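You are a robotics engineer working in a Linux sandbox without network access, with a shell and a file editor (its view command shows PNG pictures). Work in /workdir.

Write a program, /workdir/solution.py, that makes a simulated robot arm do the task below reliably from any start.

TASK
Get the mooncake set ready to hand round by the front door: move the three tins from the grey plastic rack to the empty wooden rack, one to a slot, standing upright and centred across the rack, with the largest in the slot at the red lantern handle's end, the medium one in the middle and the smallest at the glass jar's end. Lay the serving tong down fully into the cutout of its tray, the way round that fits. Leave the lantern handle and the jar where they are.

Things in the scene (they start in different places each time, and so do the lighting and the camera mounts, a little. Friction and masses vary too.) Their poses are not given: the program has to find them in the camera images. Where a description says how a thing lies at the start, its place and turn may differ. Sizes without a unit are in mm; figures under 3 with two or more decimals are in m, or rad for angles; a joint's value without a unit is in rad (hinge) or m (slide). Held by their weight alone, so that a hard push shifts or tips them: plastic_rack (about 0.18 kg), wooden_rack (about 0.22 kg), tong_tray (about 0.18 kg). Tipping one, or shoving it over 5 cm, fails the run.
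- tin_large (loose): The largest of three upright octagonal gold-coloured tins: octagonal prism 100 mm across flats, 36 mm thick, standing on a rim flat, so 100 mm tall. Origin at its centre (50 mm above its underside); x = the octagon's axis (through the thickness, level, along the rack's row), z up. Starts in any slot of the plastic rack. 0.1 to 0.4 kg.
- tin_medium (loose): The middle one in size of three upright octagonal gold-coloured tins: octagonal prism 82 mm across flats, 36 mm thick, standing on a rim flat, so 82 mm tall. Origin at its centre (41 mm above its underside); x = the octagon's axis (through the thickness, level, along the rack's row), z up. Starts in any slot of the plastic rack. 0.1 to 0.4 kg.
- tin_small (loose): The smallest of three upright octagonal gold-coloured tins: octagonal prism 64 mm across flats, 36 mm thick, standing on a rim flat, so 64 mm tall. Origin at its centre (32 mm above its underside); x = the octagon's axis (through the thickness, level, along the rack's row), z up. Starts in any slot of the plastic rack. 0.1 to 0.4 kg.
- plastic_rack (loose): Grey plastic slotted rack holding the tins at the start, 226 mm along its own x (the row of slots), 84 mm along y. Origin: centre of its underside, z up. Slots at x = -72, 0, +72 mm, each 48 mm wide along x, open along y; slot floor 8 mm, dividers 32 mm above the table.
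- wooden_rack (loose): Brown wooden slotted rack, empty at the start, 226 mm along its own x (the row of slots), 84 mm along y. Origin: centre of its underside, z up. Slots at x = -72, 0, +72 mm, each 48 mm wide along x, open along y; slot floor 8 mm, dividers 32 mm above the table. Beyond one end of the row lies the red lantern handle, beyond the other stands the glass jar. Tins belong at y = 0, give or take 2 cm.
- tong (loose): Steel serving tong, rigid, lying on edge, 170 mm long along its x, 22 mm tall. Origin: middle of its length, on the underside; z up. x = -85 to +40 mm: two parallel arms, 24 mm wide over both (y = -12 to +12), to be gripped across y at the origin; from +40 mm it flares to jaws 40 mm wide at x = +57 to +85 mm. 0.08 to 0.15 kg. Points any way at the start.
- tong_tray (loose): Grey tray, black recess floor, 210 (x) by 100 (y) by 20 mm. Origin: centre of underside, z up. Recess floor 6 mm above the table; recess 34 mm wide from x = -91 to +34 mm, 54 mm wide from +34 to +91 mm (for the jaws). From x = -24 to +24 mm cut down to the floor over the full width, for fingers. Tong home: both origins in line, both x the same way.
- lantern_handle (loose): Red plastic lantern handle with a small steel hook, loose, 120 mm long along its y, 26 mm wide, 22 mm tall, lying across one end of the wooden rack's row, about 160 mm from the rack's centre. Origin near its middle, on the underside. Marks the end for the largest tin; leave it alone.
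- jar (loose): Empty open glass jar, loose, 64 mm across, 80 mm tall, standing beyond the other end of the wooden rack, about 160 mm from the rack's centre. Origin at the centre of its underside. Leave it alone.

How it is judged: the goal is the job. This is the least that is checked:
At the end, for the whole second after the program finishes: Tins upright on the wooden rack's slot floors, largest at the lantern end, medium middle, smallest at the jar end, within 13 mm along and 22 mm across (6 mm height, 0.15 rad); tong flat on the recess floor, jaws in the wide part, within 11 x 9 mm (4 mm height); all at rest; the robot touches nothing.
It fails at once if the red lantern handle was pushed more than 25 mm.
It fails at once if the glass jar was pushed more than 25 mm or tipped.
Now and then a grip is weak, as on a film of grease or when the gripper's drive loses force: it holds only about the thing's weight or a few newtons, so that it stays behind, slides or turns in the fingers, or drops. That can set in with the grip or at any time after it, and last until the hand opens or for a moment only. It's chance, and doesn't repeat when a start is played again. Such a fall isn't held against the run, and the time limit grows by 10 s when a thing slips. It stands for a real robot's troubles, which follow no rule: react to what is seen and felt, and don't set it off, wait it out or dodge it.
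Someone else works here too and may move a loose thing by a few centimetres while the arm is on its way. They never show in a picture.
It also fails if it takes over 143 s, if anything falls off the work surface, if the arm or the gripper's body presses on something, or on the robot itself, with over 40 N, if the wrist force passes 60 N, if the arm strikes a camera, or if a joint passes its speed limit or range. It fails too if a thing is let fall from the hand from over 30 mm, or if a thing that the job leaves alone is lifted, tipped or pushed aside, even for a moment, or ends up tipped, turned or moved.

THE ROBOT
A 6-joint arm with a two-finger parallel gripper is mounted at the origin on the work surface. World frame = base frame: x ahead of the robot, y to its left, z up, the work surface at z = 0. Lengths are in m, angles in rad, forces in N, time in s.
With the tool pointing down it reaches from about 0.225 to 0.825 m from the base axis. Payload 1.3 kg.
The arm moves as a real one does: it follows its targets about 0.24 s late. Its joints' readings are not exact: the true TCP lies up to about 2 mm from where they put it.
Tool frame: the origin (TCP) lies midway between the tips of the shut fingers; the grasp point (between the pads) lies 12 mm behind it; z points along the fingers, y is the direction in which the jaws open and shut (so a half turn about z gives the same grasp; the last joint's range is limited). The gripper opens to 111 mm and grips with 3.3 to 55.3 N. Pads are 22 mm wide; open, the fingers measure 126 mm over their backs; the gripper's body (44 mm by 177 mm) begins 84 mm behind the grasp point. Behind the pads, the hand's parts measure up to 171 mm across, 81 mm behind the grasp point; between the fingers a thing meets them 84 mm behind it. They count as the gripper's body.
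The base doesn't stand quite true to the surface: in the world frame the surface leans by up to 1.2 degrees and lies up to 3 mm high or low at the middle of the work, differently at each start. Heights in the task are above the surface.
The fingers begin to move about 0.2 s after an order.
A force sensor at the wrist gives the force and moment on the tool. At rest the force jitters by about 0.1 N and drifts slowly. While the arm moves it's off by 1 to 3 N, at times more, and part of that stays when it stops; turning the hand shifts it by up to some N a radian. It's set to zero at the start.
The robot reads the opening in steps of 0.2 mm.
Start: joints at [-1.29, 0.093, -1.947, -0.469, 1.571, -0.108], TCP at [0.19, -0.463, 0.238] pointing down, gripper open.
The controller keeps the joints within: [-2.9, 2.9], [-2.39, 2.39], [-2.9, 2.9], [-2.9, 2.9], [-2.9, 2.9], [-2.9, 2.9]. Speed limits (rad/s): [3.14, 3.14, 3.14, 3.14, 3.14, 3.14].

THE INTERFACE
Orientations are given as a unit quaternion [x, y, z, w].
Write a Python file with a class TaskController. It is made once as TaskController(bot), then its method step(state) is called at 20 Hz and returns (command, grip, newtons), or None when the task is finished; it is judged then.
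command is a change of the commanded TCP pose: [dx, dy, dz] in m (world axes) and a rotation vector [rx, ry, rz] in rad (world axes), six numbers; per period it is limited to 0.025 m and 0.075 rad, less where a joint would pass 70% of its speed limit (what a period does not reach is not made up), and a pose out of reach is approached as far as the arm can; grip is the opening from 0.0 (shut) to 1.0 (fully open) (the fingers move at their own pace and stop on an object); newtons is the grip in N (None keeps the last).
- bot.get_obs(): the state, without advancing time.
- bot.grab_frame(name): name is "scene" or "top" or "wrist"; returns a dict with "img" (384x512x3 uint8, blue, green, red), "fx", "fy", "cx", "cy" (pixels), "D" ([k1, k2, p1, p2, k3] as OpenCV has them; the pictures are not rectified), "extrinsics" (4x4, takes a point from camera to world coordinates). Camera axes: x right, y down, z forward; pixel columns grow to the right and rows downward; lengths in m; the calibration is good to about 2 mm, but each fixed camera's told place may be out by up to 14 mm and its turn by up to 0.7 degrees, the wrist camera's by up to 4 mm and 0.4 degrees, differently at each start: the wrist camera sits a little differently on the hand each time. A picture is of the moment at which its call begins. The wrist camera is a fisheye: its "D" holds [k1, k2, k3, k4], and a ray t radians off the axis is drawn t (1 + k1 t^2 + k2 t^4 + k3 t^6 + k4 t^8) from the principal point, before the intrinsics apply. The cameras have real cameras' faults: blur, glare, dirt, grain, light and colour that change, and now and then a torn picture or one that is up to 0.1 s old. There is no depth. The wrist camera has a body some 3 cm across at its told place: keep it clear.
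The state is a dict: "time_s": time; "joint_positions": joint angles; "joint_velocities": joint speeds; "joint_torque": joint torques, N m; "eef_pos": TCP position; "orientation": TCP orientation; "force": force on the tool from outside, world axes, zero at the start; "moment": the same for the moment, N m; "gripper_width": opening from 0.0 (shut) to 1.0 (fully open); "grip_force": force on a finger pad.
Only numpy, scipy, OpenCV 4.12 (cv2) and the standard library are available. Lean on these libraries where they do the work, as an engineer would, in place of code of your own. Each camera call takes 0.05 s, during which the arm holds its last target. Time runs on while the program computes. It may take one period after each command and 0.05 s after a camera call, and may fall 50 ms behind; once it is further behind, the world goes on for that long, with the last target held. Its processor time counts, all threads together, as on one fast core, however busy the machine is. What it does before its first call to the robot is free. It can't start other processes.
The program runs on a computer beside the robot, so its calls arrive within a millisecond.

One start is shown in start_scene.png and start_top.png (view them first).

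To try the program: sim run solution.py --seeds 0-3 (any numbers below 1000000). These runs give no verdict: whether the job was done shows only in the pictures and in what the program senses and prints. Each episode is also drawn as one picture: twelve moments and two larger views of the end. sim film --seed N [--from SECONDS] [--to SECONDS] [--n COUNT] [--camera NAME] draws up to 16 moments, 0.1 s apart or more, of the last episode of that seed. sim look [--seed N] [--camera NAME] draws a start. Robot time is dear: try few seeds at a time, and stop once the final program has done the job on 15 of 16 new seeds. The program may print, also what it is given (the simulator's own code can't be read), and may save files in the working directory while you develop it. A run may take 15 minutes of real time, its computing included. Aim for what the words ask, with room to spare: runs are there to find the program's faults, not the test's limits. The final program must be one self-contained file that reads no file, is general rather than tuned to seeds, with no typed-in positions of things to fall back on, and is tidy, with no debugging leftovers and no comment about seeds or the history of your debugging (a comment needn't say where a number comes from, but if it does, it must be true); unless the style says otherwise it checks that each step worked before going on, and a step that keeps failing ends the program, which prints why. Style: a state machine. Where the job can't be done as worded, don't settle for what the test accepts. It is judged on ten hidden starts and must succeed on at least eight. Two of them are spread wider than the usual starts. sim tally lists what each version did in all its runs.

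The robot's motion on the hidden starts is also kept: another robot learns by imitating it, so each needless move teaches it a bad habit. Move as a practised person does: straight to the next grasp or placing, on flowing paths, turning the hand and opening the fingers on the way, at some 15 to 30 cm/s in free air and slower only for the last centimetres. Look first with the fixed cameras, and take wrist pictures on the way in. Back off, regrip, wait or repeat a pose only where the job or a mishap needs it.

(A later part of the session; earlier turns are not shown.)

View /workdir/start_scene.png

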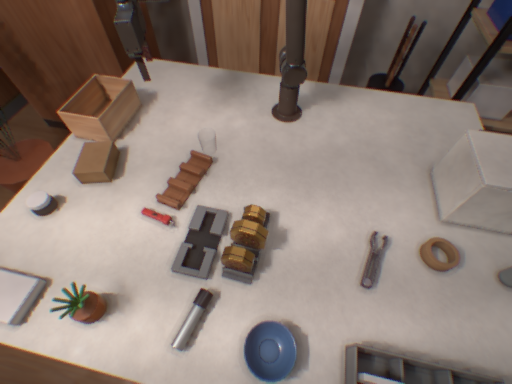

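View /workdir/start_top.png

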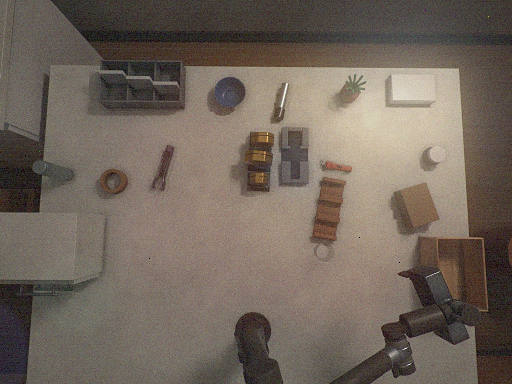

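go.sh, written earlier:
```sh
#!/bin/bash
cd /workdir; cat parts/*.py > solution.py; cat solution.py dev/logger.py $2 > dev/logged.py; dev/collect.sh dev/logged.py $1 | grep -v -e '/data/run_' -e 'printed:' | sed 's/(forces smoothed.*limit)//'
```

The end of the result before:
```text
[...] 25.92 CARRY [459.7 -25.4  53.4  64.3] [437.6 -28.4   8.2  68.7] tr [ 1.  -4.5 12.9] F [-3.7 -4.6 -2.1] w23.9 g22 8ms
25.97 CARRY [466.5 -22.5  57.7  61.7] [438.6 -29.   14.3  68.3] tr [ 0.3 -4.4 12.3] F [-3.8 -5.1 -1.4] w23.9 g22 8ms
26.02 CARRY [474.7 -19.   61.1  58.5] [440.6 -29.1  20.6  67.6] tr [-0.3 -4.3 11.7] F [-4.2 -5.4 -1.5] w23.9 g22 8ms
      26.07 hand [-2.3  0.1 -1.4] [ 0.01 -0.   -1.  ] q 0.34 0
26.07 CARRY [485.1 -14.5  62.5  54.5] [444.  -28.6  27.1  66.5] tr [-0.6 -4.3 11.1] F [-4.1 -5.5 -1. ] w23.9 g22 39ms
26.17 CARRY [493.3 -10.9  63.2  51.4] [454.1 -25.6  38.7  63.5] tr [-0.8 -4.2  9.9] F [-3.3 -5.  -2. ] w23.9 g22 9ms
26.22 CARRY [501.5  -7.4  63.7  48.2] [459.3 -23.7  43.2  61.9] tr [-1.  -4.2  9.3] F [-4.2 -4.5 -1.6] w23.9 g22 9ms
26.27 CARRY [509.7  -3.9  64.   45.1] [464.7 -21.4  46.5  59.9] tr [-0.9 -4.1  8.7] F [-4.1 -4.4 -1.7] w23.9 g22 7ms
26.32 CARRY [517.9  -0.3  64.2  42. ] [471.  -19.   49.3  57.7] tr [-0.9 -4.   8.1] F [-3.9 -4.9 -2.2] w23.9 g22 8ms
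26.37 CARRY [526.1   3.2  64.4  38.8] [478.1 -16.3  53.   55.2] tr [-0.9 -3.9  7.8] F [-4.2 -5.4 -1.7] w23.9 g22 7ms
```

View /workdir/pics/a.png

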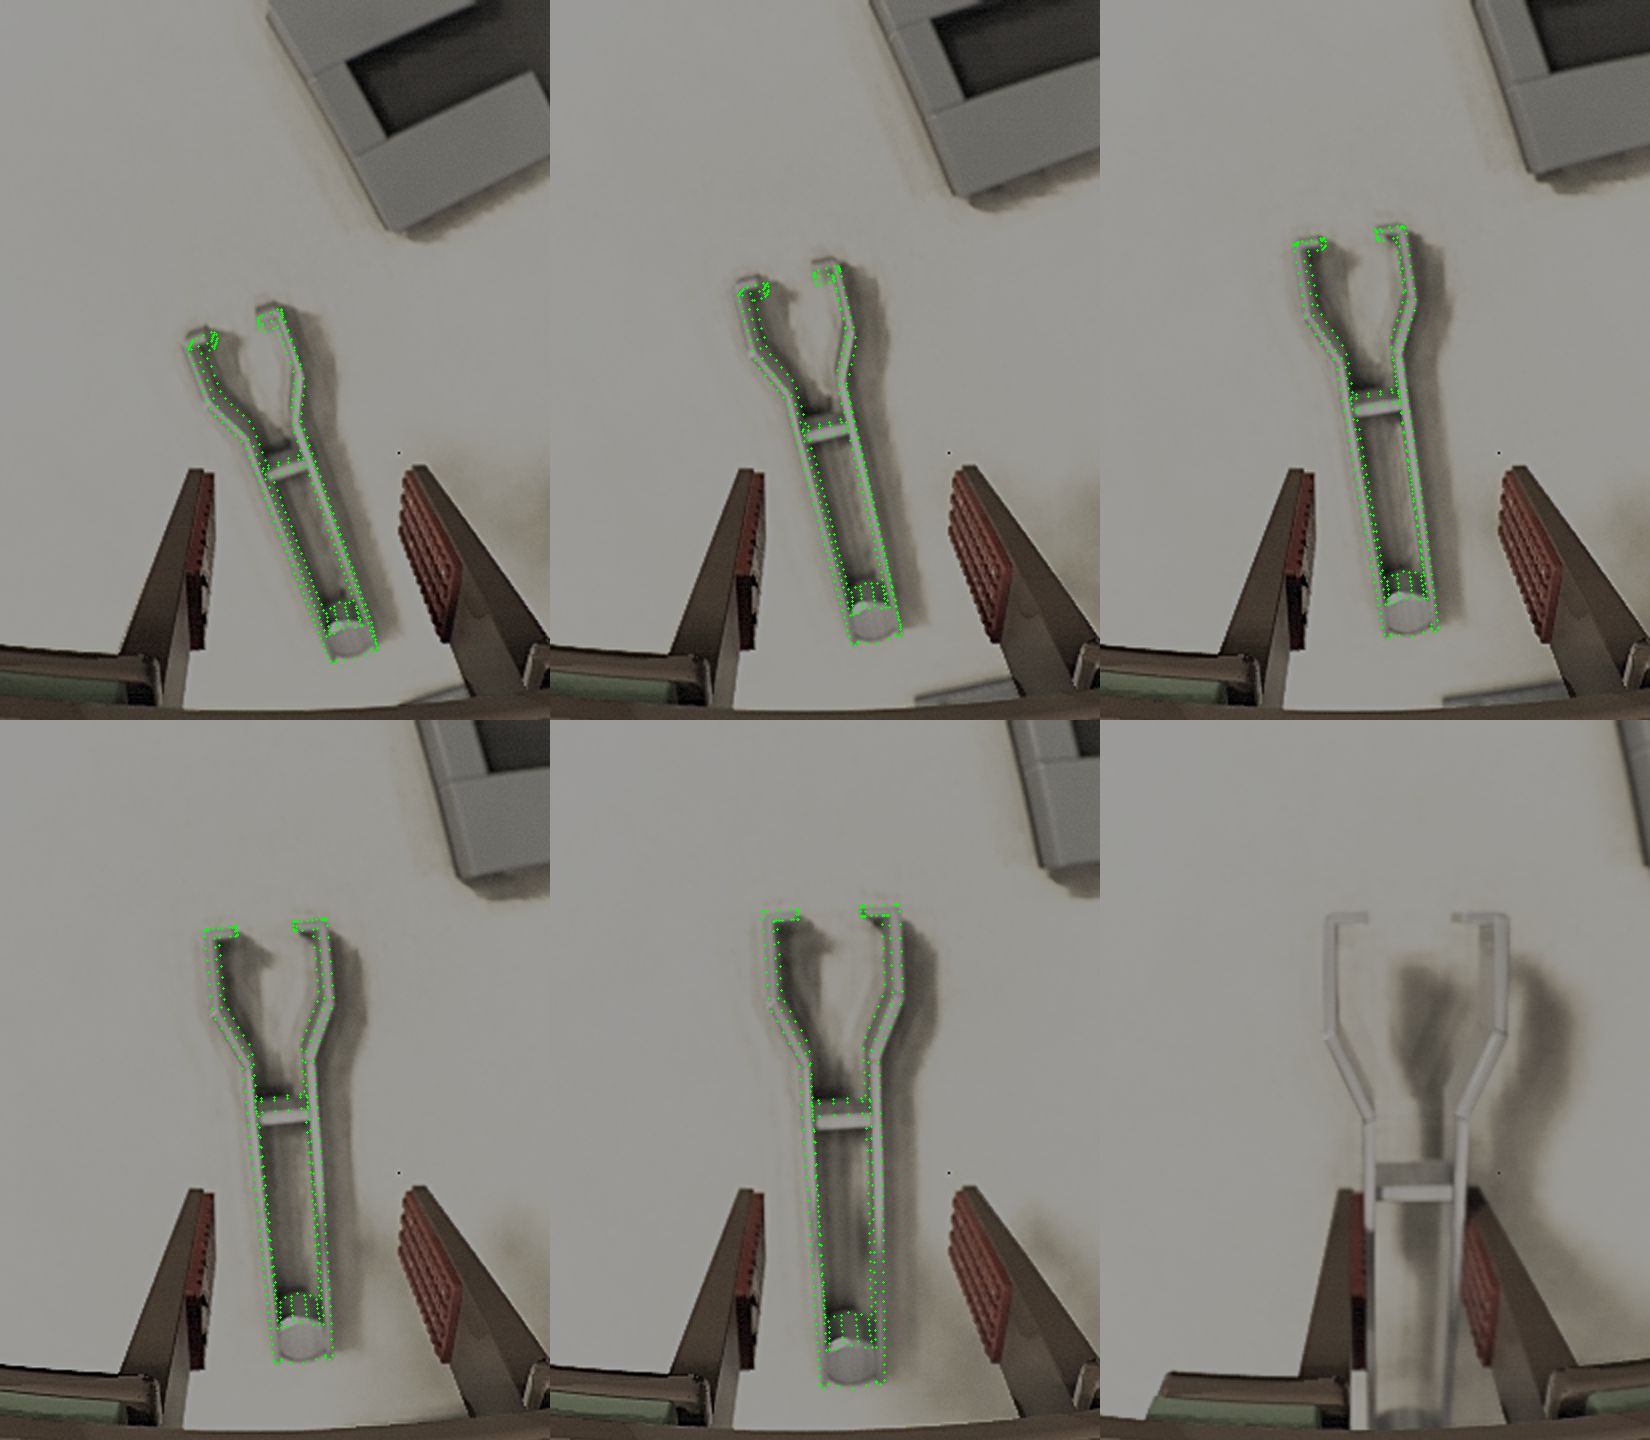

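```bash
cd /workdir; cat > dev/bench.py <<'E'
from lib import *
import solution as S
from multiprocessing import Pool
def phases(seed):
    out=[]
    for f in fits(seed):
        if f['state']=='CHECK': continue
        if not out or (out[-1][-1]['state'],out[-1][-1]['name'])!=(f['state'],f['name']) or f['t']-out[-1][-1]['t']>1: out.append([])
        out[-1].append(f)
    return [p for p in out if len(p)>3]
def run(a):
    seed,kinds=a; rng=np.random.default_rng(seed); R=[]
    for p in phases(seed):
        f=p[-1]; n=f['name']; kind=('tong' if n==TONG else 'tin') if f['state']=='REACH' else ('tray' if n==TONG else 'wood')
        if kind not in kinds: continue
        m={'tong':S.MODELS[TONG],'tray':S.MODELS[TRAY],'tin':S.MODELS[n]}.get(kind) or S.Model(S.MODELS[WOOD].prisms+f['prisms'][5:],6*MM,2.0)
        def oth(f):
            skip=[n] if f['state']=='REACH' else [TRAY] if n==TONG else [WOOD]+World(f['poses'],None).tins_in(WOOD)
            return f['hand']+[(S.MODELS[k],T) for k,T in f['poses'].items() if k not in skip+[JAR]]+([(S.MODELS[n],f['tool']@f['held'])] if f['held'] is not None else [])
        V=[mkview(f) for f in p]
        ref=[S.refine(v,m,p[-1]['T'],oth(f),resting(.008))[0] for v,f in zip(V[-3:],p[-3:])]
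        T0=level(*np.median([r[:3,3] for r in ref],0),yaw_of(ref[-1]))
        for v,f in list(zip(V,p))[-7:]:
            for k in range(2):
                tr=S.Track(m,nudged(T0,rng.uniform(-1,1,3)*[.04,.04,.007],(0,0,rng.uniform(-.2,.2)))); tr.follow(v,oth(f))
                R.append((kind,seed,f['t'],*((tr.T-T0)[:3,3]@T0[:3,:3]*1000),np.degrees(wrap(yaw_of(tr.T)-yaw_of(T0))),tr.agreement))
    return R
def bench(seeds,kinds,verbose=False):
    with Pool(4) as P: R=sum(P.map(run,[(s,kinds) for s in seeds]),[])
    for k in kinds:
        A=np.array([r[3:] for r in R if r[0]==k]); e=np.abs(A[:,:4]); bad=(e[:,:2].max(1)>3)|(e[:,2]>4)
        print(k,len(A),'bad %.3f gross %.3f'%(bad.mean(),(e[:,:2].max(1)>8).mean()),'p50',np.percentile(e,50,0).round(1),'p90',np.percentile(e,90,0).round(1),'q',np.percentile(A[~bad,4],[1,10,50]).round(2))
        if verbose:
            for r in R:
                if r[0]==k and max(abs(r[3]),abs(r[4]))>verbose: print('   ',r[1],np.round(r[2:],2))
if __name__=='__main__':
    bench(eval(sys.argv[1]),sys.argv[2].split(','),float(sys.argv[3]) if len(sys.argv)>3 else 0)
E
SE="(0,2,3,4,5,6,46,48,49)"; python3 dev/bench.py $SE tong,tin,wood,tray 8
sed -i 's/count = max(1, round(np.linalg.norm(b - a) \/ spacing))/count = np.clip(round(np.linalg.norm(b - a) \/ spacing), 1, 18)/' parts/a_geom.py; sed -i 's/return Model(parts, 4 \* MM)/return Model(parts, 2.5 * MM)/; s/box(21, 25, -9, 9, 15, 19)/box(21, 25, -9, 9, 2, 20)/' parts/a_geom.py; python3 dev/bench.py $SE tong,tin,wood,tray
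```

```text
tong 128 bad 0.375 gross 0.031 p50 [0.7 0.6 1.6 0.3] p90 [4.6 3.1 5.5 2. ] q [0.2  0.23 0.29]
    3 [ 21.55 -31.32 -24.85   2.49   2.94   0.  ]
    49 [20.38  9.24 -4.52  5.7  -6.69  0.15]
    49 [20.53 10.91  1.23  2.04 -2.64  0.25]
    49 [20.68 40.32  0.6   3.43  1.02  0.23]
tin 364 bad 0.154 gross 0.052 p50 [0.1 0.3 0.8 0.2] p90 [1.2 1.8 4.1 1.2] q [0.27 0.29 0.34]
    2 [  2.49 -56.45  -1.73   2.97   0.19   0.21]
    2 [  2.64 -60.68  -3.06 -10.4   -1.44   0.23]
    2 [15.54 -0.09  9.78 -2.32 -0.08  0.23]
    3 [ 2.15 24.15 -0.29  2.21  0.73  0.2 ]
    4 [10.18 36.24 17.12 -0.41  0.94  0.18]
    4 [ 24.93 -13.82  -0.4   -0.93   1.81   0.18]
    5 [ 11.32 -22.86  -0.63   0.65  -0.13   0.18]
    5 [ 18.22 -25.26   7.03   3.57   2.06   0.26]
    5 [25.97 12.2  -2.23  2.23 -1.48  0.26]
    6 [ 2.4  12.62  0.99  2.6  -0.16  0.16]
    46 [ 9.79 36.45  1.84 -9.27 -0.04  0.27]
    46 [ 22.34 -13.83   1.04  -4.94  -0.36   0.32]
    46 [ 22.34 -14.14   1.    -6.28  -0.82   0.33]
    46 [ 22.64 -13.49  -1.4    2.74  -0.93   0.24]
    48 [ 11.89 -10.55   0.17  -0.5   -0.09   0.21]
    48 [12.04 63.87  1.35  0.44 -5.11  0.2 ]
    48 [ 23.74 -13.31   2.3    5.07  -2.57   0.29]
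    49 [  1.78 -24.29  33.32   4.82  -0.06   0.18]
    49 [36.88 11.22 -9.48  0.62  2.76  0.16]
wood 328 bad 0.027 gross 0.003 p50 [0.2 0.2 0.4 0.1] p90 [0.6 0.9 1.6 0.5] q [0.27 0.29 0.34]
    6 [ 5.65 -9.25  1.94  6.23  0.84  0.18]
tray 122 bad 0.016 gross 0.000 p50 [0.1 0.1 0.3 0.1] p90 [0.3 0.4 1.2 0.3] q [0.29 0.33 0.38]
tong 128 bad 0.391 gross 0.055 p50 [0.9 0.6 1.8 0.4] p90 [4.5 3.2 6.2 1.9] q [0.18 0.21 0.26]
tin 364 bad 0.154 gross 0.052 p50 [0.1 0.3 0.8 0.2] p90 [1.2 1.8 4.1 1.2] q [0.27 0.29 0.34]
wood 328 bad 0.021 gross 0.006 p50 [0.2 0.2 0.4 0.1] p90 [0.6 1.  1.7 0.5] q [0.23 0.28 0.33]
tray 122 bad 0.016 gross 0.000 p50 [0.1 0.1 0.3 0.1] p90 [0.3 0.5 1.4 0.5] q [0.28 0.33 0.37]
```

```bash
cd /workdir; SE="(0,2,3,4,5,6,46,48,49)"; python3 - <<'E'
import sys; sys.path.insert(0,'dev')
from ed import sub
sub('b_vision',"1.5 if self.fisheye else 0.7","2.4 if self.fisheye else 0.7")
sub('d_arm',"54 * MM, 0.3, freedom, 3)","54 * MM, 0.3, freedom, 5)")
E
python3 dev/bench.py $SE tong,tin,wood
python3 - <<'E'
import sys; sys.path.insert(0,'dev')
from ed import sub
sub('b_vision',"def refine(view, model, T, others, freedom, axes=np.eye(3)):","def refine(view, model, T, others, freedom, axes=np.eye(3), rough=True):",
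"    for blurs in ((2.5, 2.5, 1.8, 1.8) if view.fisheye else (1.2, 1.2), (1.3, 1.0, 1.0, 0.8, 0.8)):",
"    for blurs in ((2.5, 2.5, 1.8, 1.8) if view.fisheye and rough else (1.2, 1.2), (1.3, 1.0, 1.0, 0.8, 0.8)):",
'''def best_fit(''','''def polish(view, model, fit, others, freedom):
    """Tries again a little nearer and farther, and to either side: close parallel edges make false fits."""
    T = fit[0]
    away = unit(T[:3, 3] - view.eye)
    steps = [s * step for s in (1, -1) for step in (5 * MM * away, 3 * MM * T[:3, 0], 3 * MM * T[:3, 1])]
    return max([fit] + [refine(view, model, nudged(T, step), others, freedom, rough=False) for step in steps],
               key=lambda option: option[1])


def best_fit(''')
sub('d_arm',"        self.add(*max(fits, key=lambda fit: fit[1]))","        self.add(*polish(view, self.model, max(fits, key=lambda fit: fit[1]), others, freedom))")
E
python3 dev/bench.py $SE tong,tin,wood 3
```

```text
tong 128 bad 0.375 gross 0.070 p50 [0.8 0.4 1.9 0.4] p90 [4.7 3.3 5.9 1.9] q [0.17 0.21 0.25]
tin 364 bad 0.173 gross 0.080 p50 [0.1 0.3 0.8 0.2] p90 [1.3 2.2 4.7 1.3] q [0.27 0.29 0.34]
wood 328 bad 0.015 gross 0.003 p50 [0.2 0.2 0.4 0.1] p90 [0.5 1.1 1.5 0.5] q [0.25 0.28 0.33]
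tong 128 bad 0.258 gross 0.062 p50 [0.4 0.5 1.3 0.2] p90 [5.  2.9 6.3 1.6] q [0.2  0.22 0.27]
    0 [ 23.92  -9.8    2.97 -13.24  -0.92   0.23]
    0 [ 23.92  -9.25   3.29 -10.96  -1.34   0.23]
    0 [24.37 -5.06 -3.7  -4.62  0.06  0.22]
    3 [21.4  -2.72  5.54 -6.46 -1.19  0.24]
    3 [21.55 -1.08  3.82 -1.67 -1.61  0.23]
    3 [ 21.85  -4.56 -17.04  -4.42   1.76   0.18]
    3 [22.15  3.18 -0.32  6.11  0.09  0.27]
    4 [ 2.18 -1.54  4.58  7.52 -3.08  0.28]
    6 [23.25  3.16 -1.37  1.9  -1.46  0.23]
    6 [ 23.55 -11.26  -9.95 -10.08  12.05   0.17]
    46 [ 2.54 -1.96 -3.4  -2.16  1.37  0.21]
    46 [2.99 4.96 2.9  8.26 2.48 0.17]
    46 [ 3.14  2.74 -3.94 -3.33 11.53  0.16]
    49 [ 20.38  24.05 -18.92   6.72 -12.9    0.16]
    49 [20.38  5.82  4.49 -2.48  6.22  0.16]
    49 [20.53 35.64  3.46  8.7  -0.    0.24]
    49 [20.68 24.52 -0.9   5.41 -0.26  0.2 ]
    49 [20.83 -4.82 -0.52 -0.06 -0.38  0.25]
    49 [20.83 -6.15 -0.58  8.44 -0.3   0.24]
    49 [ 20.98 -10.66  -0.61  -0.12  -0.29   0.26]
    49 [20.98 -7.47 -0.41  5.78 -0.05  0.26]
    49 [21.13 -7.78  2.11  5.14 -1.76  0.23]
    49 [21.13 -6.19 -0.27  2.79 -0.03  0.27]
    49 [28.83  4.75  1.14  5.74  1.57  0.19]
tin 364 bad 0.165 gross 0.080 p50 [0.1 0.3 0.9 0.2] p90 [1.4 1.9 4.2 1. ] q [0.29 0.31 0.35]
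    0 [ 6.57 -2.66  9.29 14.46  4.07  0.21]
    2 [  2.49 -56.25  -1.66   3.65  -0.1    0.23]
    2 [  2.64 -61.81  -3.35 -11.73   1.12   0.24]
    2 [ 7.64  0.1   3.24 -0.27 -0.16  0.32]
    2 [7.64 0.2  3.21 2.87 0.05 0.31]
    2 [ 8.09 -2.7   6.86 15.13  1.41  0.31]
    2 [ 8.24 69.41  4.25  8.87  4.77  0.32]
    2 [15.24 13.91  4.23  6.87 -0.27  0.22]
    2 [ 15.84 -19.8  -28.9   -2.12   7.95   0.  ]
    3 [ 1.4   3.05  1.13 -4.89 -0.03  0.33]
    3 [ 2.15 50.6  -5.2  -1.75 -3.55  0.2 ]
    4 [ 9.73 -1.39  5.24 -1.36 -1.26  0.35]
    4 [ 9.73 -1.22  4.86 -0.82 -1.17  0.35]
    4 [ 17.48 -13.2   -0.11   0.65  -0.04   0.26]
    4 [ 17.63   2.36 -16.92  14.96   4.29   0.23]
    4 [24.93 37.49 -4.58 -0.18  2.63  0.22]
    4 [ 25.38 -12.72  -0.17   0.37   0.     0.23]
    5 [11.47 10.82 -0.19  1.15  0.14  0.25]
    5 [ 18.22 -61.86   6.27  -4.06   1.     0.31]
    5 [ 18.67 -67.78 -17.12  -0.87   1.95   0.32]
    5 [ 18.82   1.35 -21.59   8.05   1.86   0.29]
    5 [ 18.82  -0.65 -17.    -9.56   1.34   0.28]
    5 [ 26.87   1.24 -14.53   8.24   2.58   0.22]
    6 [ 1.95  0.64  5.28  7.8  -1.93  0.3 ]
    6 [ 2.4  11.    0.34  0.82  0.13  0.19]
    46 [15.69 -0.05 -3.17  3.36  0.35  0.31]
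    46 [ 16.59   1.1  -15.32   7.52   1.65   0.23]
    46 [ 22.34 -14.18   1.06  -5.77  -0.91   0.33]
    46 [ 22.34 -14.2    1.02  -6.07  -0.91   0.33]
    46 [ 23.24 -11.16  -5.62  -1.01   0.2    0.22]
    48 [ 11.74 -70.89   7.32 -10.25   0.27   0.27]
    48 [17.34 -0.74 -3.18  1.36  0.87  0.29]
    48 [17.79 -2.66 -7.34 22.95  1.4   0.32]
    48 [ 23.74 -13.63   2.19   3.94   0.     0.34]
    48 [ 24.19 -13.05   1.4   -4.21  -0.19   0.26]
    48 [24.64 22.74  0.71 -2.56 -0.14  0.17]
    49 [  1.78 -23.75  33.36   6.07   0.8    0.2 ]
    49 [12.03 -0.18  4.66  7.35  2.47  0.31]
    49 [36.28 12.54  0.43  2.86  1.64  0.31]
    49 [37.03 12.34 -7.17 -5.33  0.78  0.2 ]
wood 328 bad 0.006 gross 0.000 p50 [0.2 0.3 0.4 0.1] p90 [0.5 0.9 1.5 0.4] q [0.27 0.29 0.34]
    6 [ 5.65  4.52  1.91  6.58 -0.15  0.17]
```

```bash
cd /workdir; SE="(0,2,3,4,5,6,46,48,49)"; python3 - <<'E'
import sys; sys.path.insert(0,'dev')
from ed import sub
sub('b_vision',"2.4 if self.fisheye else 0.7","1.8 if self.fisheye else 0.7",
'''    shifts = np.array([[1, x, y] for x in axis for y in axis], np.float32)
''','''    shifts = quadratic_terms(axis / reach).astype(np.float32)
    knots = quadratic_terms(np.array([-0.8, 0, 0.8]))
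    knot_shifts, interpolate = reach * knots[:, None, 1:3] @ axes[:, :2].T, np.linalg.pinv(knots)
''',
'''        uv, jacobian = view.jacobian(apply(moved, points))
        doubled = edge_normals(jacobian, tangents @ moved[:3, :3].T)[1]
        linear = np.stack([uv, axes[:, 0] @ jacobian, axes[:, 1] @ jacobian]).astype(np.float32)
        found = sample(field, shifts @ linear[..., 0], shifts @ linear[..., 1], cv2.INTER_NEAREST)
''','''        turned = apply(moved, points)
        doubled = edge_normals(view.jacobian(turned)[1], tangents @ moved[:3, :3].T)[1]
        u, v = (interpolate @ view.project(turned + knot_shifts).transpose(2, 0, 1)).astype(np.float32)
        found = sample(field, shifts @ u, shifts @ v, cv2.INTER_NEAREST)
''',
'''def search(''','''def quadratic_terms(axis):
    x, y = (grid.ravel() for grid in np.meshgrid(axis, axis, indexing="ij"))
    return np.c_[np.ones(len(x)), x, y, x * x, x * y, y * y]


def search(''')
E
python3 dev/bench.py $SE tong,tin,wood
sed -i 's/    points, tangents = view.visible(model, T, others)\n    if len(points) < 15:\n        return \[\]/X/; s/for guess in search(view, model, T, others, reach/for guess in search(view, model, T, [], reach/' parts/b_vision.py; python3 dev/bench.py $SE tong,tin,wood,tray
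python3 - <<'E'
import sys; sys.path.insert(0,'dev')
from lib import *
A=[f for f in fits(49) if f['name']==TONG and f['state']=='REACH'][:9]
for f in A: print(f['t'],show(f['T']),f['q'])
ims=[draw(f['frame']['img'],mkview(f),[(MODELS[TONG],f['fit'] if f['fit'] is not None else f['T'])],2,f['hand'])[:720,250:850] for f in A[1:7]]
cv2.imwrite('pics/a.png',grid(ims,3))
E
```

View /workdir/pics/a.png

```text
tong 128 bad 0.281 gross 0.070 p50 [0.4 0.3 1.2 0.2] p90 [5.9 2.8 6.5 1.4] q [0.2  0.22 0.27]
tin 364 bad 0.137 gross 0.052 p50 [0.1 0.3 0.8 0.2] p90 [1.2 1.7 4.  0.9] q [0.29 0.31 0.35]
wood 328 bad 0.006 gross 0.000 p50 [0.2 0.3 0.4 0.1] p90 [0.5 0.9 1.5 0.3] q [0.27 0.29 0.34]
tong 128 bad 0.289 gross 0.039 p50 [0.4 0.4 1.1 0.3] p90 [4.8 2.4 6.  1.8] q [0.19 0.23 0.27]
tin 364 bad 0.121 gross 0.036 p50 [0.1 0.3 0.8 0.1] p90 [1.  1.6 3.5 0.8] q [0.29 0.3  0.35]
wood 328 bad 0.015 gross 0.012 p50 [0.2 0.3 0.4 0.1] p90 [0.5 0.9 1.6 0.4] q [0.26 0.29 0.34]
tray 122 bad 0.000 gross 0.000 p50 [0.1 0.1 0.3 0.1] p90 [0.3 0.4 1.5 0.4] q [0.29 0.34 0.39]
20.3833 [ 447.6  239.2    2.4 -154.1] 0.18461119520468014
20.5333 [ 442.8  240.2    4.9 -161.8] 0.27829822299536316
20.6833 [ 447.6  240.2    4.9 -160.3] 0.29115898008816515
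20.8333 [ 453.   246.7    5.3 -160.3] 0.2904014991181322
20.9833 [ 453.   246.7    4.9 -160.2] 0.3208834098011095
21.1333 [ 453.   246.4    5.7 -160.1] 0.3220456814233746
21.2833 [ 453.   246.2    6.8 -160. ] 0.3413104440800713
25.0833 [452.  211.    5.7 165.1] 0.35867253595809917
25.2333 [452.  211.4   7.5 165.4] 0.35901278973324224
```

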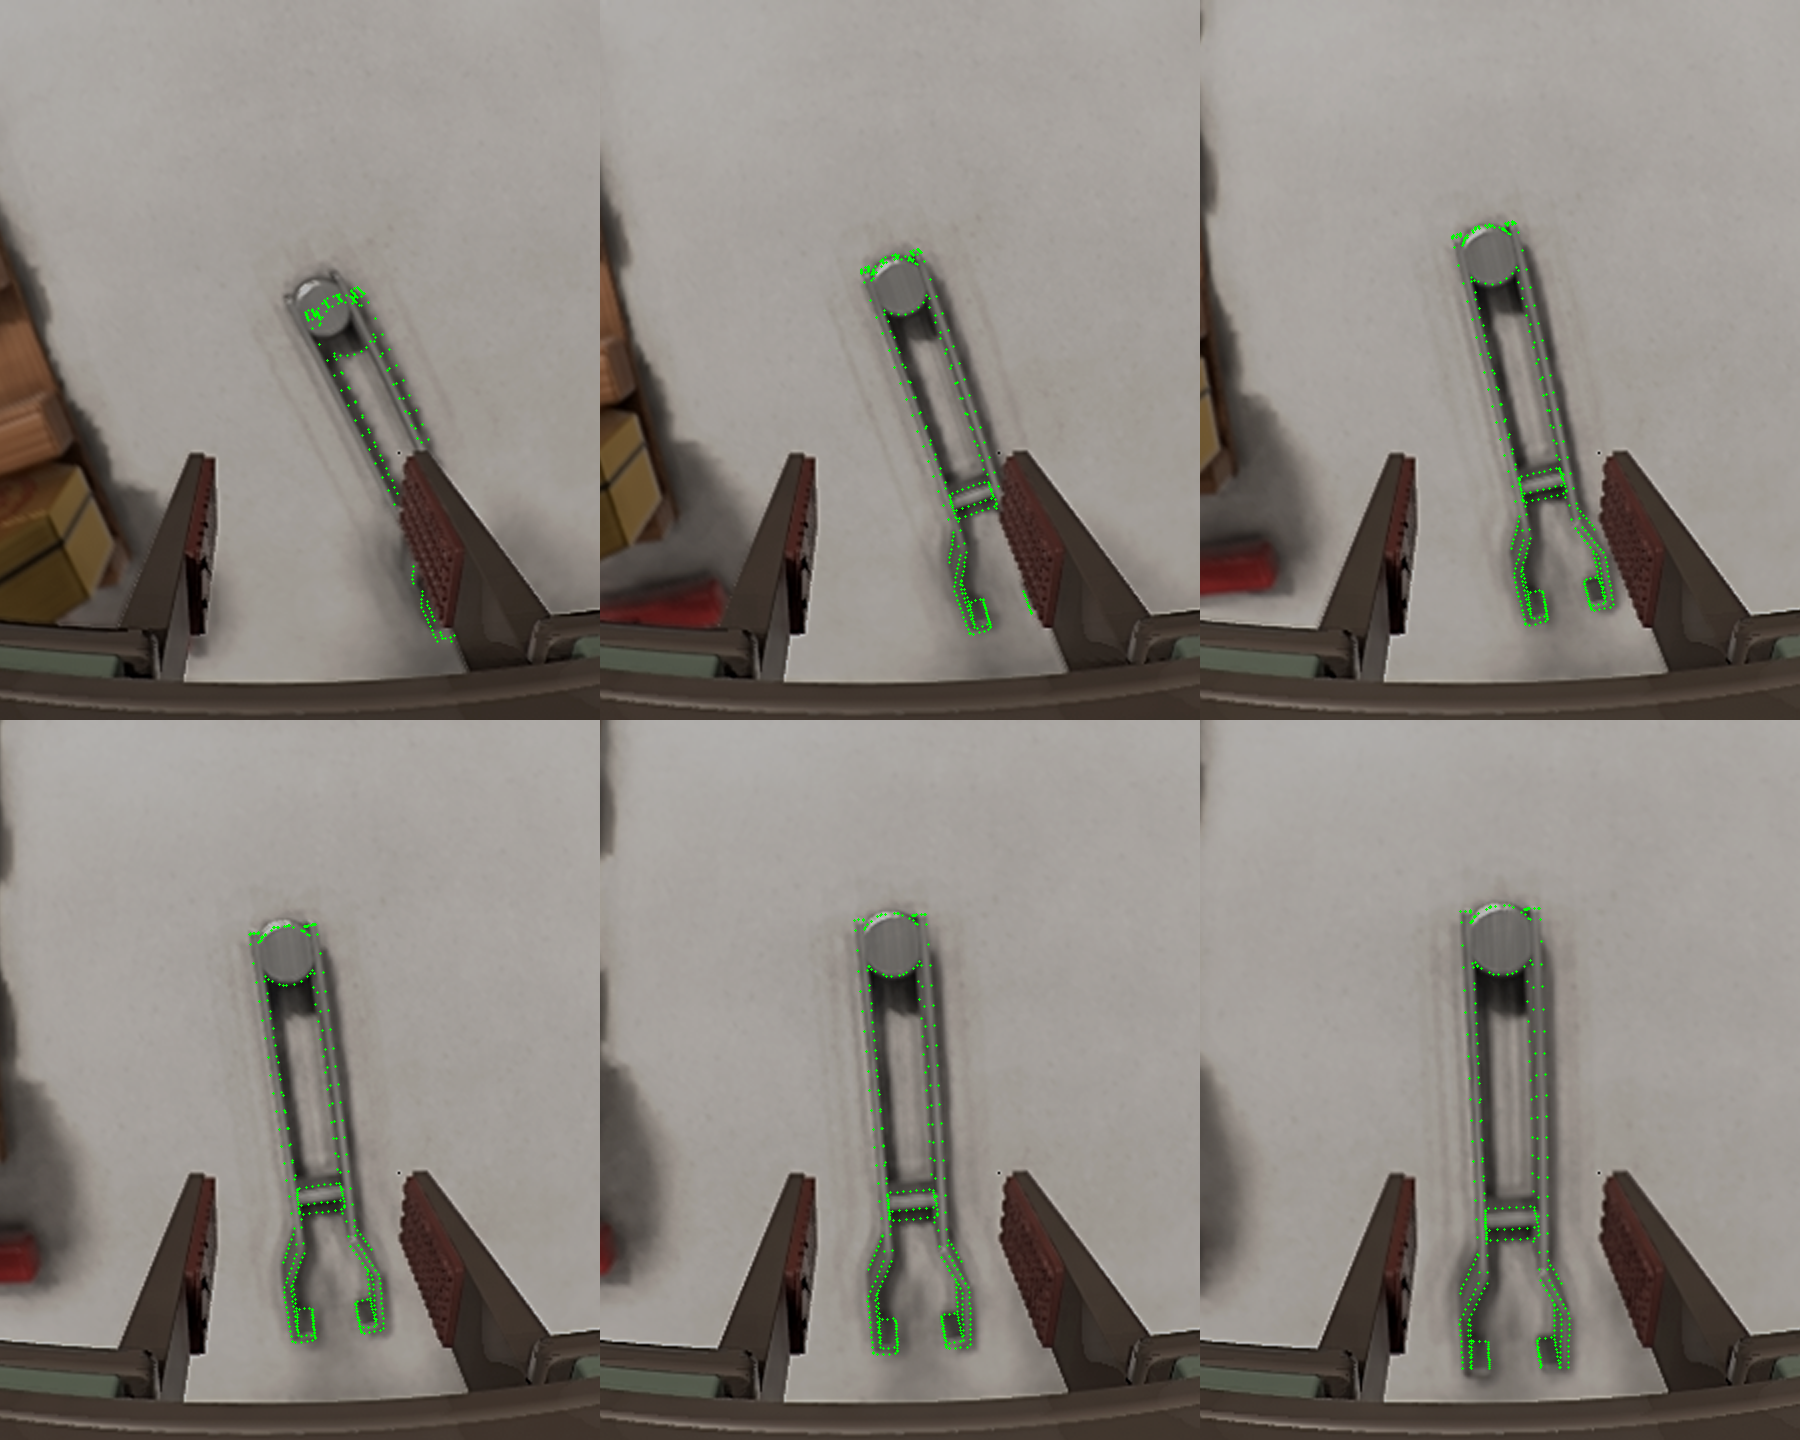

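```bash
cd /workdir; SE="(0,2,3,4,5,6,46,48,49)"; python3 - <<'E'
import sys; sys.path.insert(0,'dev')
from ed import sub
s=open('parts/b_vision.py').read(); a=s.index("def polish("); b=s.index("def best_fit(")
s=s[:a]+'''def polish(view, model, fit, others, freedom):
    """Searches finely round a fit, also a little nearer and farther: close parallel edges make false fits."""
    away = unit(fit[0][:3, 3] - view.eye)
    guesses = [guess for depth in (-5 * MM, 0, 5 * MM)
               for guess in search(view, model, nudged(fit[0], depth * away), others, 13.5 * MM, 0.07, 1, fine=True)]
    return max([fit] + [refine(view, model, T, others, freedom, rough=False) for T in guesses], key=lambda option: option[1])


'''+s[b:]
open('parts/b_vision.py','w').write(s)
sub('b_vision',"count, axes=np.eye(3)):","count, axes=np.eye(3), fine=False):","[:130]","[:260 if fine else 150]","    step = 3 * MM\n","    step = (1.5 if fine else 3) * MM\n",
"    field = view.edges(model.chroma)[1]","    field = view.edges(model.chroma)[1 if fine else 2]",
"sharp, cv2.GaussianBlur(sharp, (0, 0), 1.8 if self.fisheye else 0.7)","sharp, soft, cv2.GaussianBlur(soft, (0, 0), 1.6) if self.fisheye else soft",
"            self.edge_maps[chroma] =","            soft = cv2.GaussianBlur(sharp, (5, 5), 0.7)\n            self.edge_maps[chroma] =","sharp and blurred.","sharp and ever more blurred.")
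E
python3 dev/bench.py $SE tong,tin,wood,tray
cat > dev/b2.py <<'E'
from bench import *
SE=(0,2,3,4,5,6,46,48,49)
m=S.MODELS[TONG]; P,Tn=m.points.copy(),m.tangents.copy()
for name,k in (('top',P[:,2]>.019),('nobottom',P[:,2]>.003),('horiz',np.abs(Tn[:,2])<.5)):
    m.points,m.tangents=P[k],Tn[k]; print(name); bench(SE,['tong'])
E
python3 dev/b2.py
```

```text
tong 128 bad 0.219 gross 0.031 p50 [0.3 0.3 1.  0.2] p90 [2.7 1.8 5.5 0.7] q [0.19 0.23 0.27]
tin 364 bad 0.104 gross 0.019 p50 [0.1 0.3 0.8 0.1] p90 [0.8 1.3 3.9 0.8] q [0.29 0.3  0.35]
wood 328 bad 0.009 gross 0.006 p50 [0.2 0.2 0.4 0.1] p90 [0.5 0.9 1.6 0.4] q [0.27 0.29 0.34]
tray 122 bad 0.000 gross 0.000 p50 [0.1 0.1 0.4 0.1] p90 [0.3 0.5 1.6 0.4] q [0.29 0.34 0.39]
top
tong 128 bad 0.219 gross 0.008 p50 [0.4 0.2 1.4 0.2] p90 [3.1 1.2 5.2 1. ] q [0.21 0.25 0.3 ]
nobottom
tong 128 bad 0.273 gross 0.078 p50 [0.5 0.3 1.3 0.3] p90 [4.6 1.7 6.  0.9] q [0.18 0.22 0.26]
horiz
tong 128 bad 0.188 gross 0.000 p50 [0.3 0.2 0.9 0.2] p90 [2.4 1.7 5.  0.6] q [0.24 0.29 0.32]
```

```bash
cd /workdir; python3 - <<'E'
import sys; sys.path.insert(0,'dev')
from ed import sub
sub('a_geom',"def __init__(self, prisms, spacing=5 * MM, chroma=1.0):","def __init__(self, prisms, spacing=5 * MM, chroma=1.0, upright_edges=True):",
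"        self.points, self.tangents = p[keep]","        keep &= upright_edges | (np.abs(t[:, 2]) < 0.5)\n        self.points, self.tangents = p[keep]",
"Model(parts, 2.5 * MM)","Model(parts, 2.5 * MM, upright_edges=False)")
sub('d_arm','''        fits = [refine(view, self.model, self.T, others, freedom)]
        if not self.steady() or fits[0][1] < max(0.85 * self.agreement, SURE_AGREEMENT):
            fits.append(best_fit(view, self.model, self.T, others, 54 * MM, 0.3, freedom, 5))
        self.add(*polish(view, self.model, max(fits, key=lambda fit: fit[1]), others, freedom))''',
'''        fit = refine(view, self.model, self.T, others, freedom)
        if len(self.fits) < 4 or not self.steady() or fit[1] < max(0.9 * self.agreement, SURE_AGREEMENT):
            rival = best_fit(view, self.model, self.T, others, 54 * MM, 0.3, freedom, 4)
            fit = polish(view, self.model, rival if rival[1] > fit[1] else fit, others, freedom)
        self.add(*fit)''',
"MIN_AGREEMENT, SURE_AGREEMENT = 0.15, 0.27","MIN_AGREEMENT, SURE_AGREEMENT = 0.18, 0.3",
"0.14, 0.135, 0.3","0.13, 0.135, 0.25",
"            self.trim += (self.actual - self.expected[0] - self.trim) * (1 - np.exp(-elapsed / self.TRIM_TIME))",
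"""            time_constant = self.TRIM_TIME * (1 + (np.linalg.norm(self.velocity * LEVER) / 0.12) ** 2)
            self.trim += (self.actual - self.expected[0] - self.trim) * (1 - np.exp(-elapsed / time_constant))""",
"self.T = nudged(T, np.r_[np.median(shifts[-3:, :2], 0), np.median(shifts[:, 2])], np.median(turns[-3:], 0))","self.T = nudged(T, np.median(shifts, 0), np.median(turns, 0))",
"self.fits = deque(maxlen=5)","self.fits = deque(maxlen=3)\n        self.pictures = 0",
"if len(self.fits) < 4 or not","if self.pictures < 4 or not",
"        self.fits.append(T)\n","        self.fits.append(T)\n        self.pictures += 1\n",
"for fit in list(self.fits)[-3:]]","for fit in self.fits]")
sub('e_plan',"level(0, 0, 4 * MM, turn) @ POINTING_DOWN","TONG_GRASP @ level(0, 0, 0, turn)","T @ level(0, 0, 4 * MM) @ POINTING_DOWN","T @ TONG_GRASP",
"HOME_SLOT = {","TONG_GRASP = level(0, 0, 6 * MM) @ POINTING_DOWN\nHOME_SLOT = {")
sub('f_ctrl',"not in (State.GRIP, State.RELEASE, State.BACK_OFF))","not in (State.RELEASE, State.BACK_OFF))",
"len(self.track.fits) < 4:","self.track.pictures < 4:",
"    def travel(self, goal, points, lowest, cruise):","    def travel(self, goal, points, lowest, cruise, at_least=-np.inf):",
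"            height = max(glide, arch.max())","            height = max(glide, arch.max(), at_least)",
'''        if self.in_sight(self.track.T) and self.picture_due() and (arm.reference[2] > self.goal[2] + 12 * MM or not self.track.steady()):
''','''        still_useful = arm.reference[2] > self.goal[2] + 8 * MM or not self.track.steady()
        if still_useful and self.in_sight(self.track.T) and self.picture_due():
''',
'''        """Whether a place lies well inside the wrist camera's view."""
        x, y, _ = apply(np.linalg.inv(self.arm.tool), T[:3, 3])
        return -0.08 < x < 0.13 and abs(y) < 0.11''','''        """Whether a place lies well inside the wrist camera's view, and the hand has done most of its turning."""
        x, y, _ = apply(np.linalg.inv(self.arm.tool), T[:3, 3])
        return -0.08 < x < 0.13 and abs(y) < 0.11 and abs(self.goal[3] - self.arm.reference[3]) < 0.7''',
'''        self.travel(self.goal, None, self.goal[2], cruise=0)
        if arm.opening < job.width - 5 * MM:''','''        if arm.push()[2] > 1.5 * TOUCH:
            self.goal[2] = arm.actual[2] + 3 * MM
        self.hold_over(self.goal)
        self.climb_to(self.goal[2])
        if arm.opening < job.width - 5 * MM:''',
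'''        self.travel(self.goal, None, self.goal[2], cruise=0)
        self.velocity[2] =''','''        self.hold_over(self.goal)
        self.velocity[2] =''',
'''    def climb_to(self''','''    def hold_over(self, goal):
        self.velocity = (goal - self.arm.reference) * (LEVER > 0) / 0.2

    def climb_to(self''',
"if arm.opening < job.width + 3 * MM and arm.squeeze > 0.4 * GRIP_FORCE:","if arm.opening < job.width + 3 * MM and arm.squeeze > 0.6 * GRIP_FORCE:",
'''        arriving = self.track''','''        if arm.squeeze < 0.4 * GRIP_FORCE and np.linalg.norm((arm.tool @ self.held.T - self.picked_at)[:3, 3]) < 8 * MM:
            arm.halt()
            return self.lost("is held too weakly")
        arriving = self.track''',
'''                return self.lost("stayed behind")''','''                arm.halt()
                return self.lost("stayed behind")''',
"            if above > 7 * MM and job.support:","            if job.support and above > RIM[job.support] / 2 + 1 * MM:",
"{TRAY: 14, WOOD: 24, None: 10}[job.support] * MM","RIM[job.support]",
"TOUCH, BUMP","RIM = {TRAY: 14 * MM, WOOD: 24 * MM, None: 10 * MM}      # how far above its resting place a thing can catch\nTOUCH, BUMP",
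'''        self.travel(self.goal, hand_points(self.opening), None, cruise=self.goal[2])
        self.climb_to(max(self.goal[2], self.clear_heights(arm.reference[None], hand_points(self.opening))[0]))
        if self.elapsed < 6 and (self.elapsed < 1 or np.linalg.norm(((arm.actual - self.goal) * LEVER)) > 8 * MM or arm.actual[2] < self.goal[2] - 10 * MM):
            return None
''','''        self.travel(self.goal, hand_points(self.opening), None, self.goal[2], at_least=self.goal[2])
        there = np.linalg.norm((arm.actual - self.goal) * LEVER) < 8 * MM and arm.actual[2] > self.goal[2] - 10 * MM
        if self.elapsed < (1 if there else 6):
            return None
''')
s=open('dev/logger.py').read()
s=s.replace("    def out(s, x): _pk.dump(x, s.f); s.f.flush()","""    def out(s, x):
        if x[0]=='frame' and s.f.tell()>58e6: x=x[:3]+({**x[3],'img':cv2.imencode('.jpg',x[3]['img'],[1,85])[1]},)
        elif x[0]=='frame': x=x[:3]+({**x[3],'img':cv2.imencode('.jpg',x[3]['img'],[1,98,cv2.IMWRITE_JPEG_SAMPLING_FACTOR,cv2.IMWRITE_JPEG_SAMPLING_FACTOR_444])[1]},)
        _pk.dump(x, s.f); s.f.flush()""")
open('dev/logger.py','w').write(s)
s=open('dev/lib.py').read()
s=s.replace("            except Exception: return out","            except Exception: return out\n            if out[-1][0]=='frame' and out[-1][3]['img'].ndim<3: out[-1][3]['img']=cv2.imdecode(out[-1][3]['img'],1)")
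open('dev/lib.py','w').write(s)
E
cat > dev/drop.py <<'E'

_Logged = TaskController
class TaskController(_Logged):
    """Development only: lets each thing go once, part way through its carry."""
    FRACTION={'large tin':0.5,'small tin':0.35,'medium tin':0.75,'tong':0.6}
    def step(s, st):
        r = super().step(st)
        if not hasattr(s,'dropped'): s.dropped={}
        if r is not None and s.state is State.CARRY and s.job.support and s.job.name in s.FRACTION:
            n=s.job.name; p=s.arm.actual[:2]
            f=np.linalg.norm(p-s.start[:2])/np.linalg.norm(s.goal[:2]-s.start[:2])
            if n not in s.dropped and f>s.FRACTION[n]-0.15: s.dropped[n]=s.arm.time; print('DROP',n,round(s.arm.time,1))
            if n in s.dropped and s.arm.time<s.dropped[n]+0.3: return r[0],(s.job.width+0.004)/GRIPPER_SPAN,3.3
        return r
E
dev/go.sh 7,9 dev/drop.py
```

```text
seed 7: ran (69.26 s, 1.71 s of it while the program computed)
  peaks : {'wrist_N': 10.96, 'joint_speed': 0.47}
    DROP large tin 4.7
    5.3 s: the large tin slipped out of the fingers.
    17.3 s: the hand bumped into something on its way to the large tin.
    DROP small tin 36.9
    37.5 s: the small tin slipped out of the fingers.
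    DROP medium tin 48.6
    49.3 s: the medium tin slipped out of the fingers.
    DROP tong 60.9
    61.6 s: the tong slipped out of the fingers.
    reach@0.0 grip@3.4 carry@3.8 find@5.3 reach@6.7 grip@13.5 carry@13.8 set_d@15.8 relea@16.8 check@17.1 reach@17.2 find@17.3 reach@18.8 grip@21.6 carry@21.9 set_d@24.7 relea@25.8 check@26.1 reach@26.2 grip@29.4 carry@29.8 set_d@31.8 relea@32.8 check@33.0 reach@33.2 grip@35.7 carry@36.1 find@37.5 reach@39.0 grip@40.7 carry@41.1 set_d@42.9 relea@43.9 check@44.1 reach@44.3 grip@46.9 carry@47.3 find@49.3 reach@50.7 grip@53.1 carry@53.5 set_d@55.1 relea@56.0 check@56.2 reach@56.4 grip@59.6 carry@60.0 find@61.6 reach@63.1 grip@64.5 carry@65.0 set_d@66.0 relea@67.0 check@67.2 leave@67.4 done@67.9 todo []
seed 9: ran (54.2 s, 1.5 s of it while the program computed)
  peaks : {'wrist_N': 6.07, 'joint_speed': 0.35}; upsets: ['tong was moved 22 mm at 7.1 s']
    DROP large tin 6.6
    7.2 s: the large tin slipped out of the fingers.
    DROP tong 18.7
    19.4 s: the tong slipped out of the fingers.
    DROP small tin 29.8
    30.5 s: the small tin slipped out of the fingers.
    32.0 s: the small tin is not in view.
    DROP medium tin 45.3
    46.0 s: the medium tin slipped out of the fingers.
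    reach@0.0 grip@4.6 carry@5.0 find@7.2 reach@8.9 grip@10.7 carry@11.1 set_d@13.1 relea@14.1 check@14.4 reach@14.5 grip@17.0 carry@17.5 find@19.4 reach@20.5 grip@22.4 carry@22.8 set_d@24.3 relea@25.1 check@25.4 reach@25.5 grip@28.3 carry@28.7 find@30.5 reach@33.1 grip@34.6 carry@35.0 set_d@37.4 relea@38.4 check@38.7 reach@38.8 grip@42.7 carry@43.1 find@46.0 reach@47.5 grip@49.3 carry@49.7 set_d@50.8 relea@51.8 check@52.0 leave@52.2 done@52.8 todo []
seed 7 drawn, picture: /workdir/pics/film_72_7.png
seed 9 drawn, picture: /workdir/pics/film_72_9.png
2 run
```

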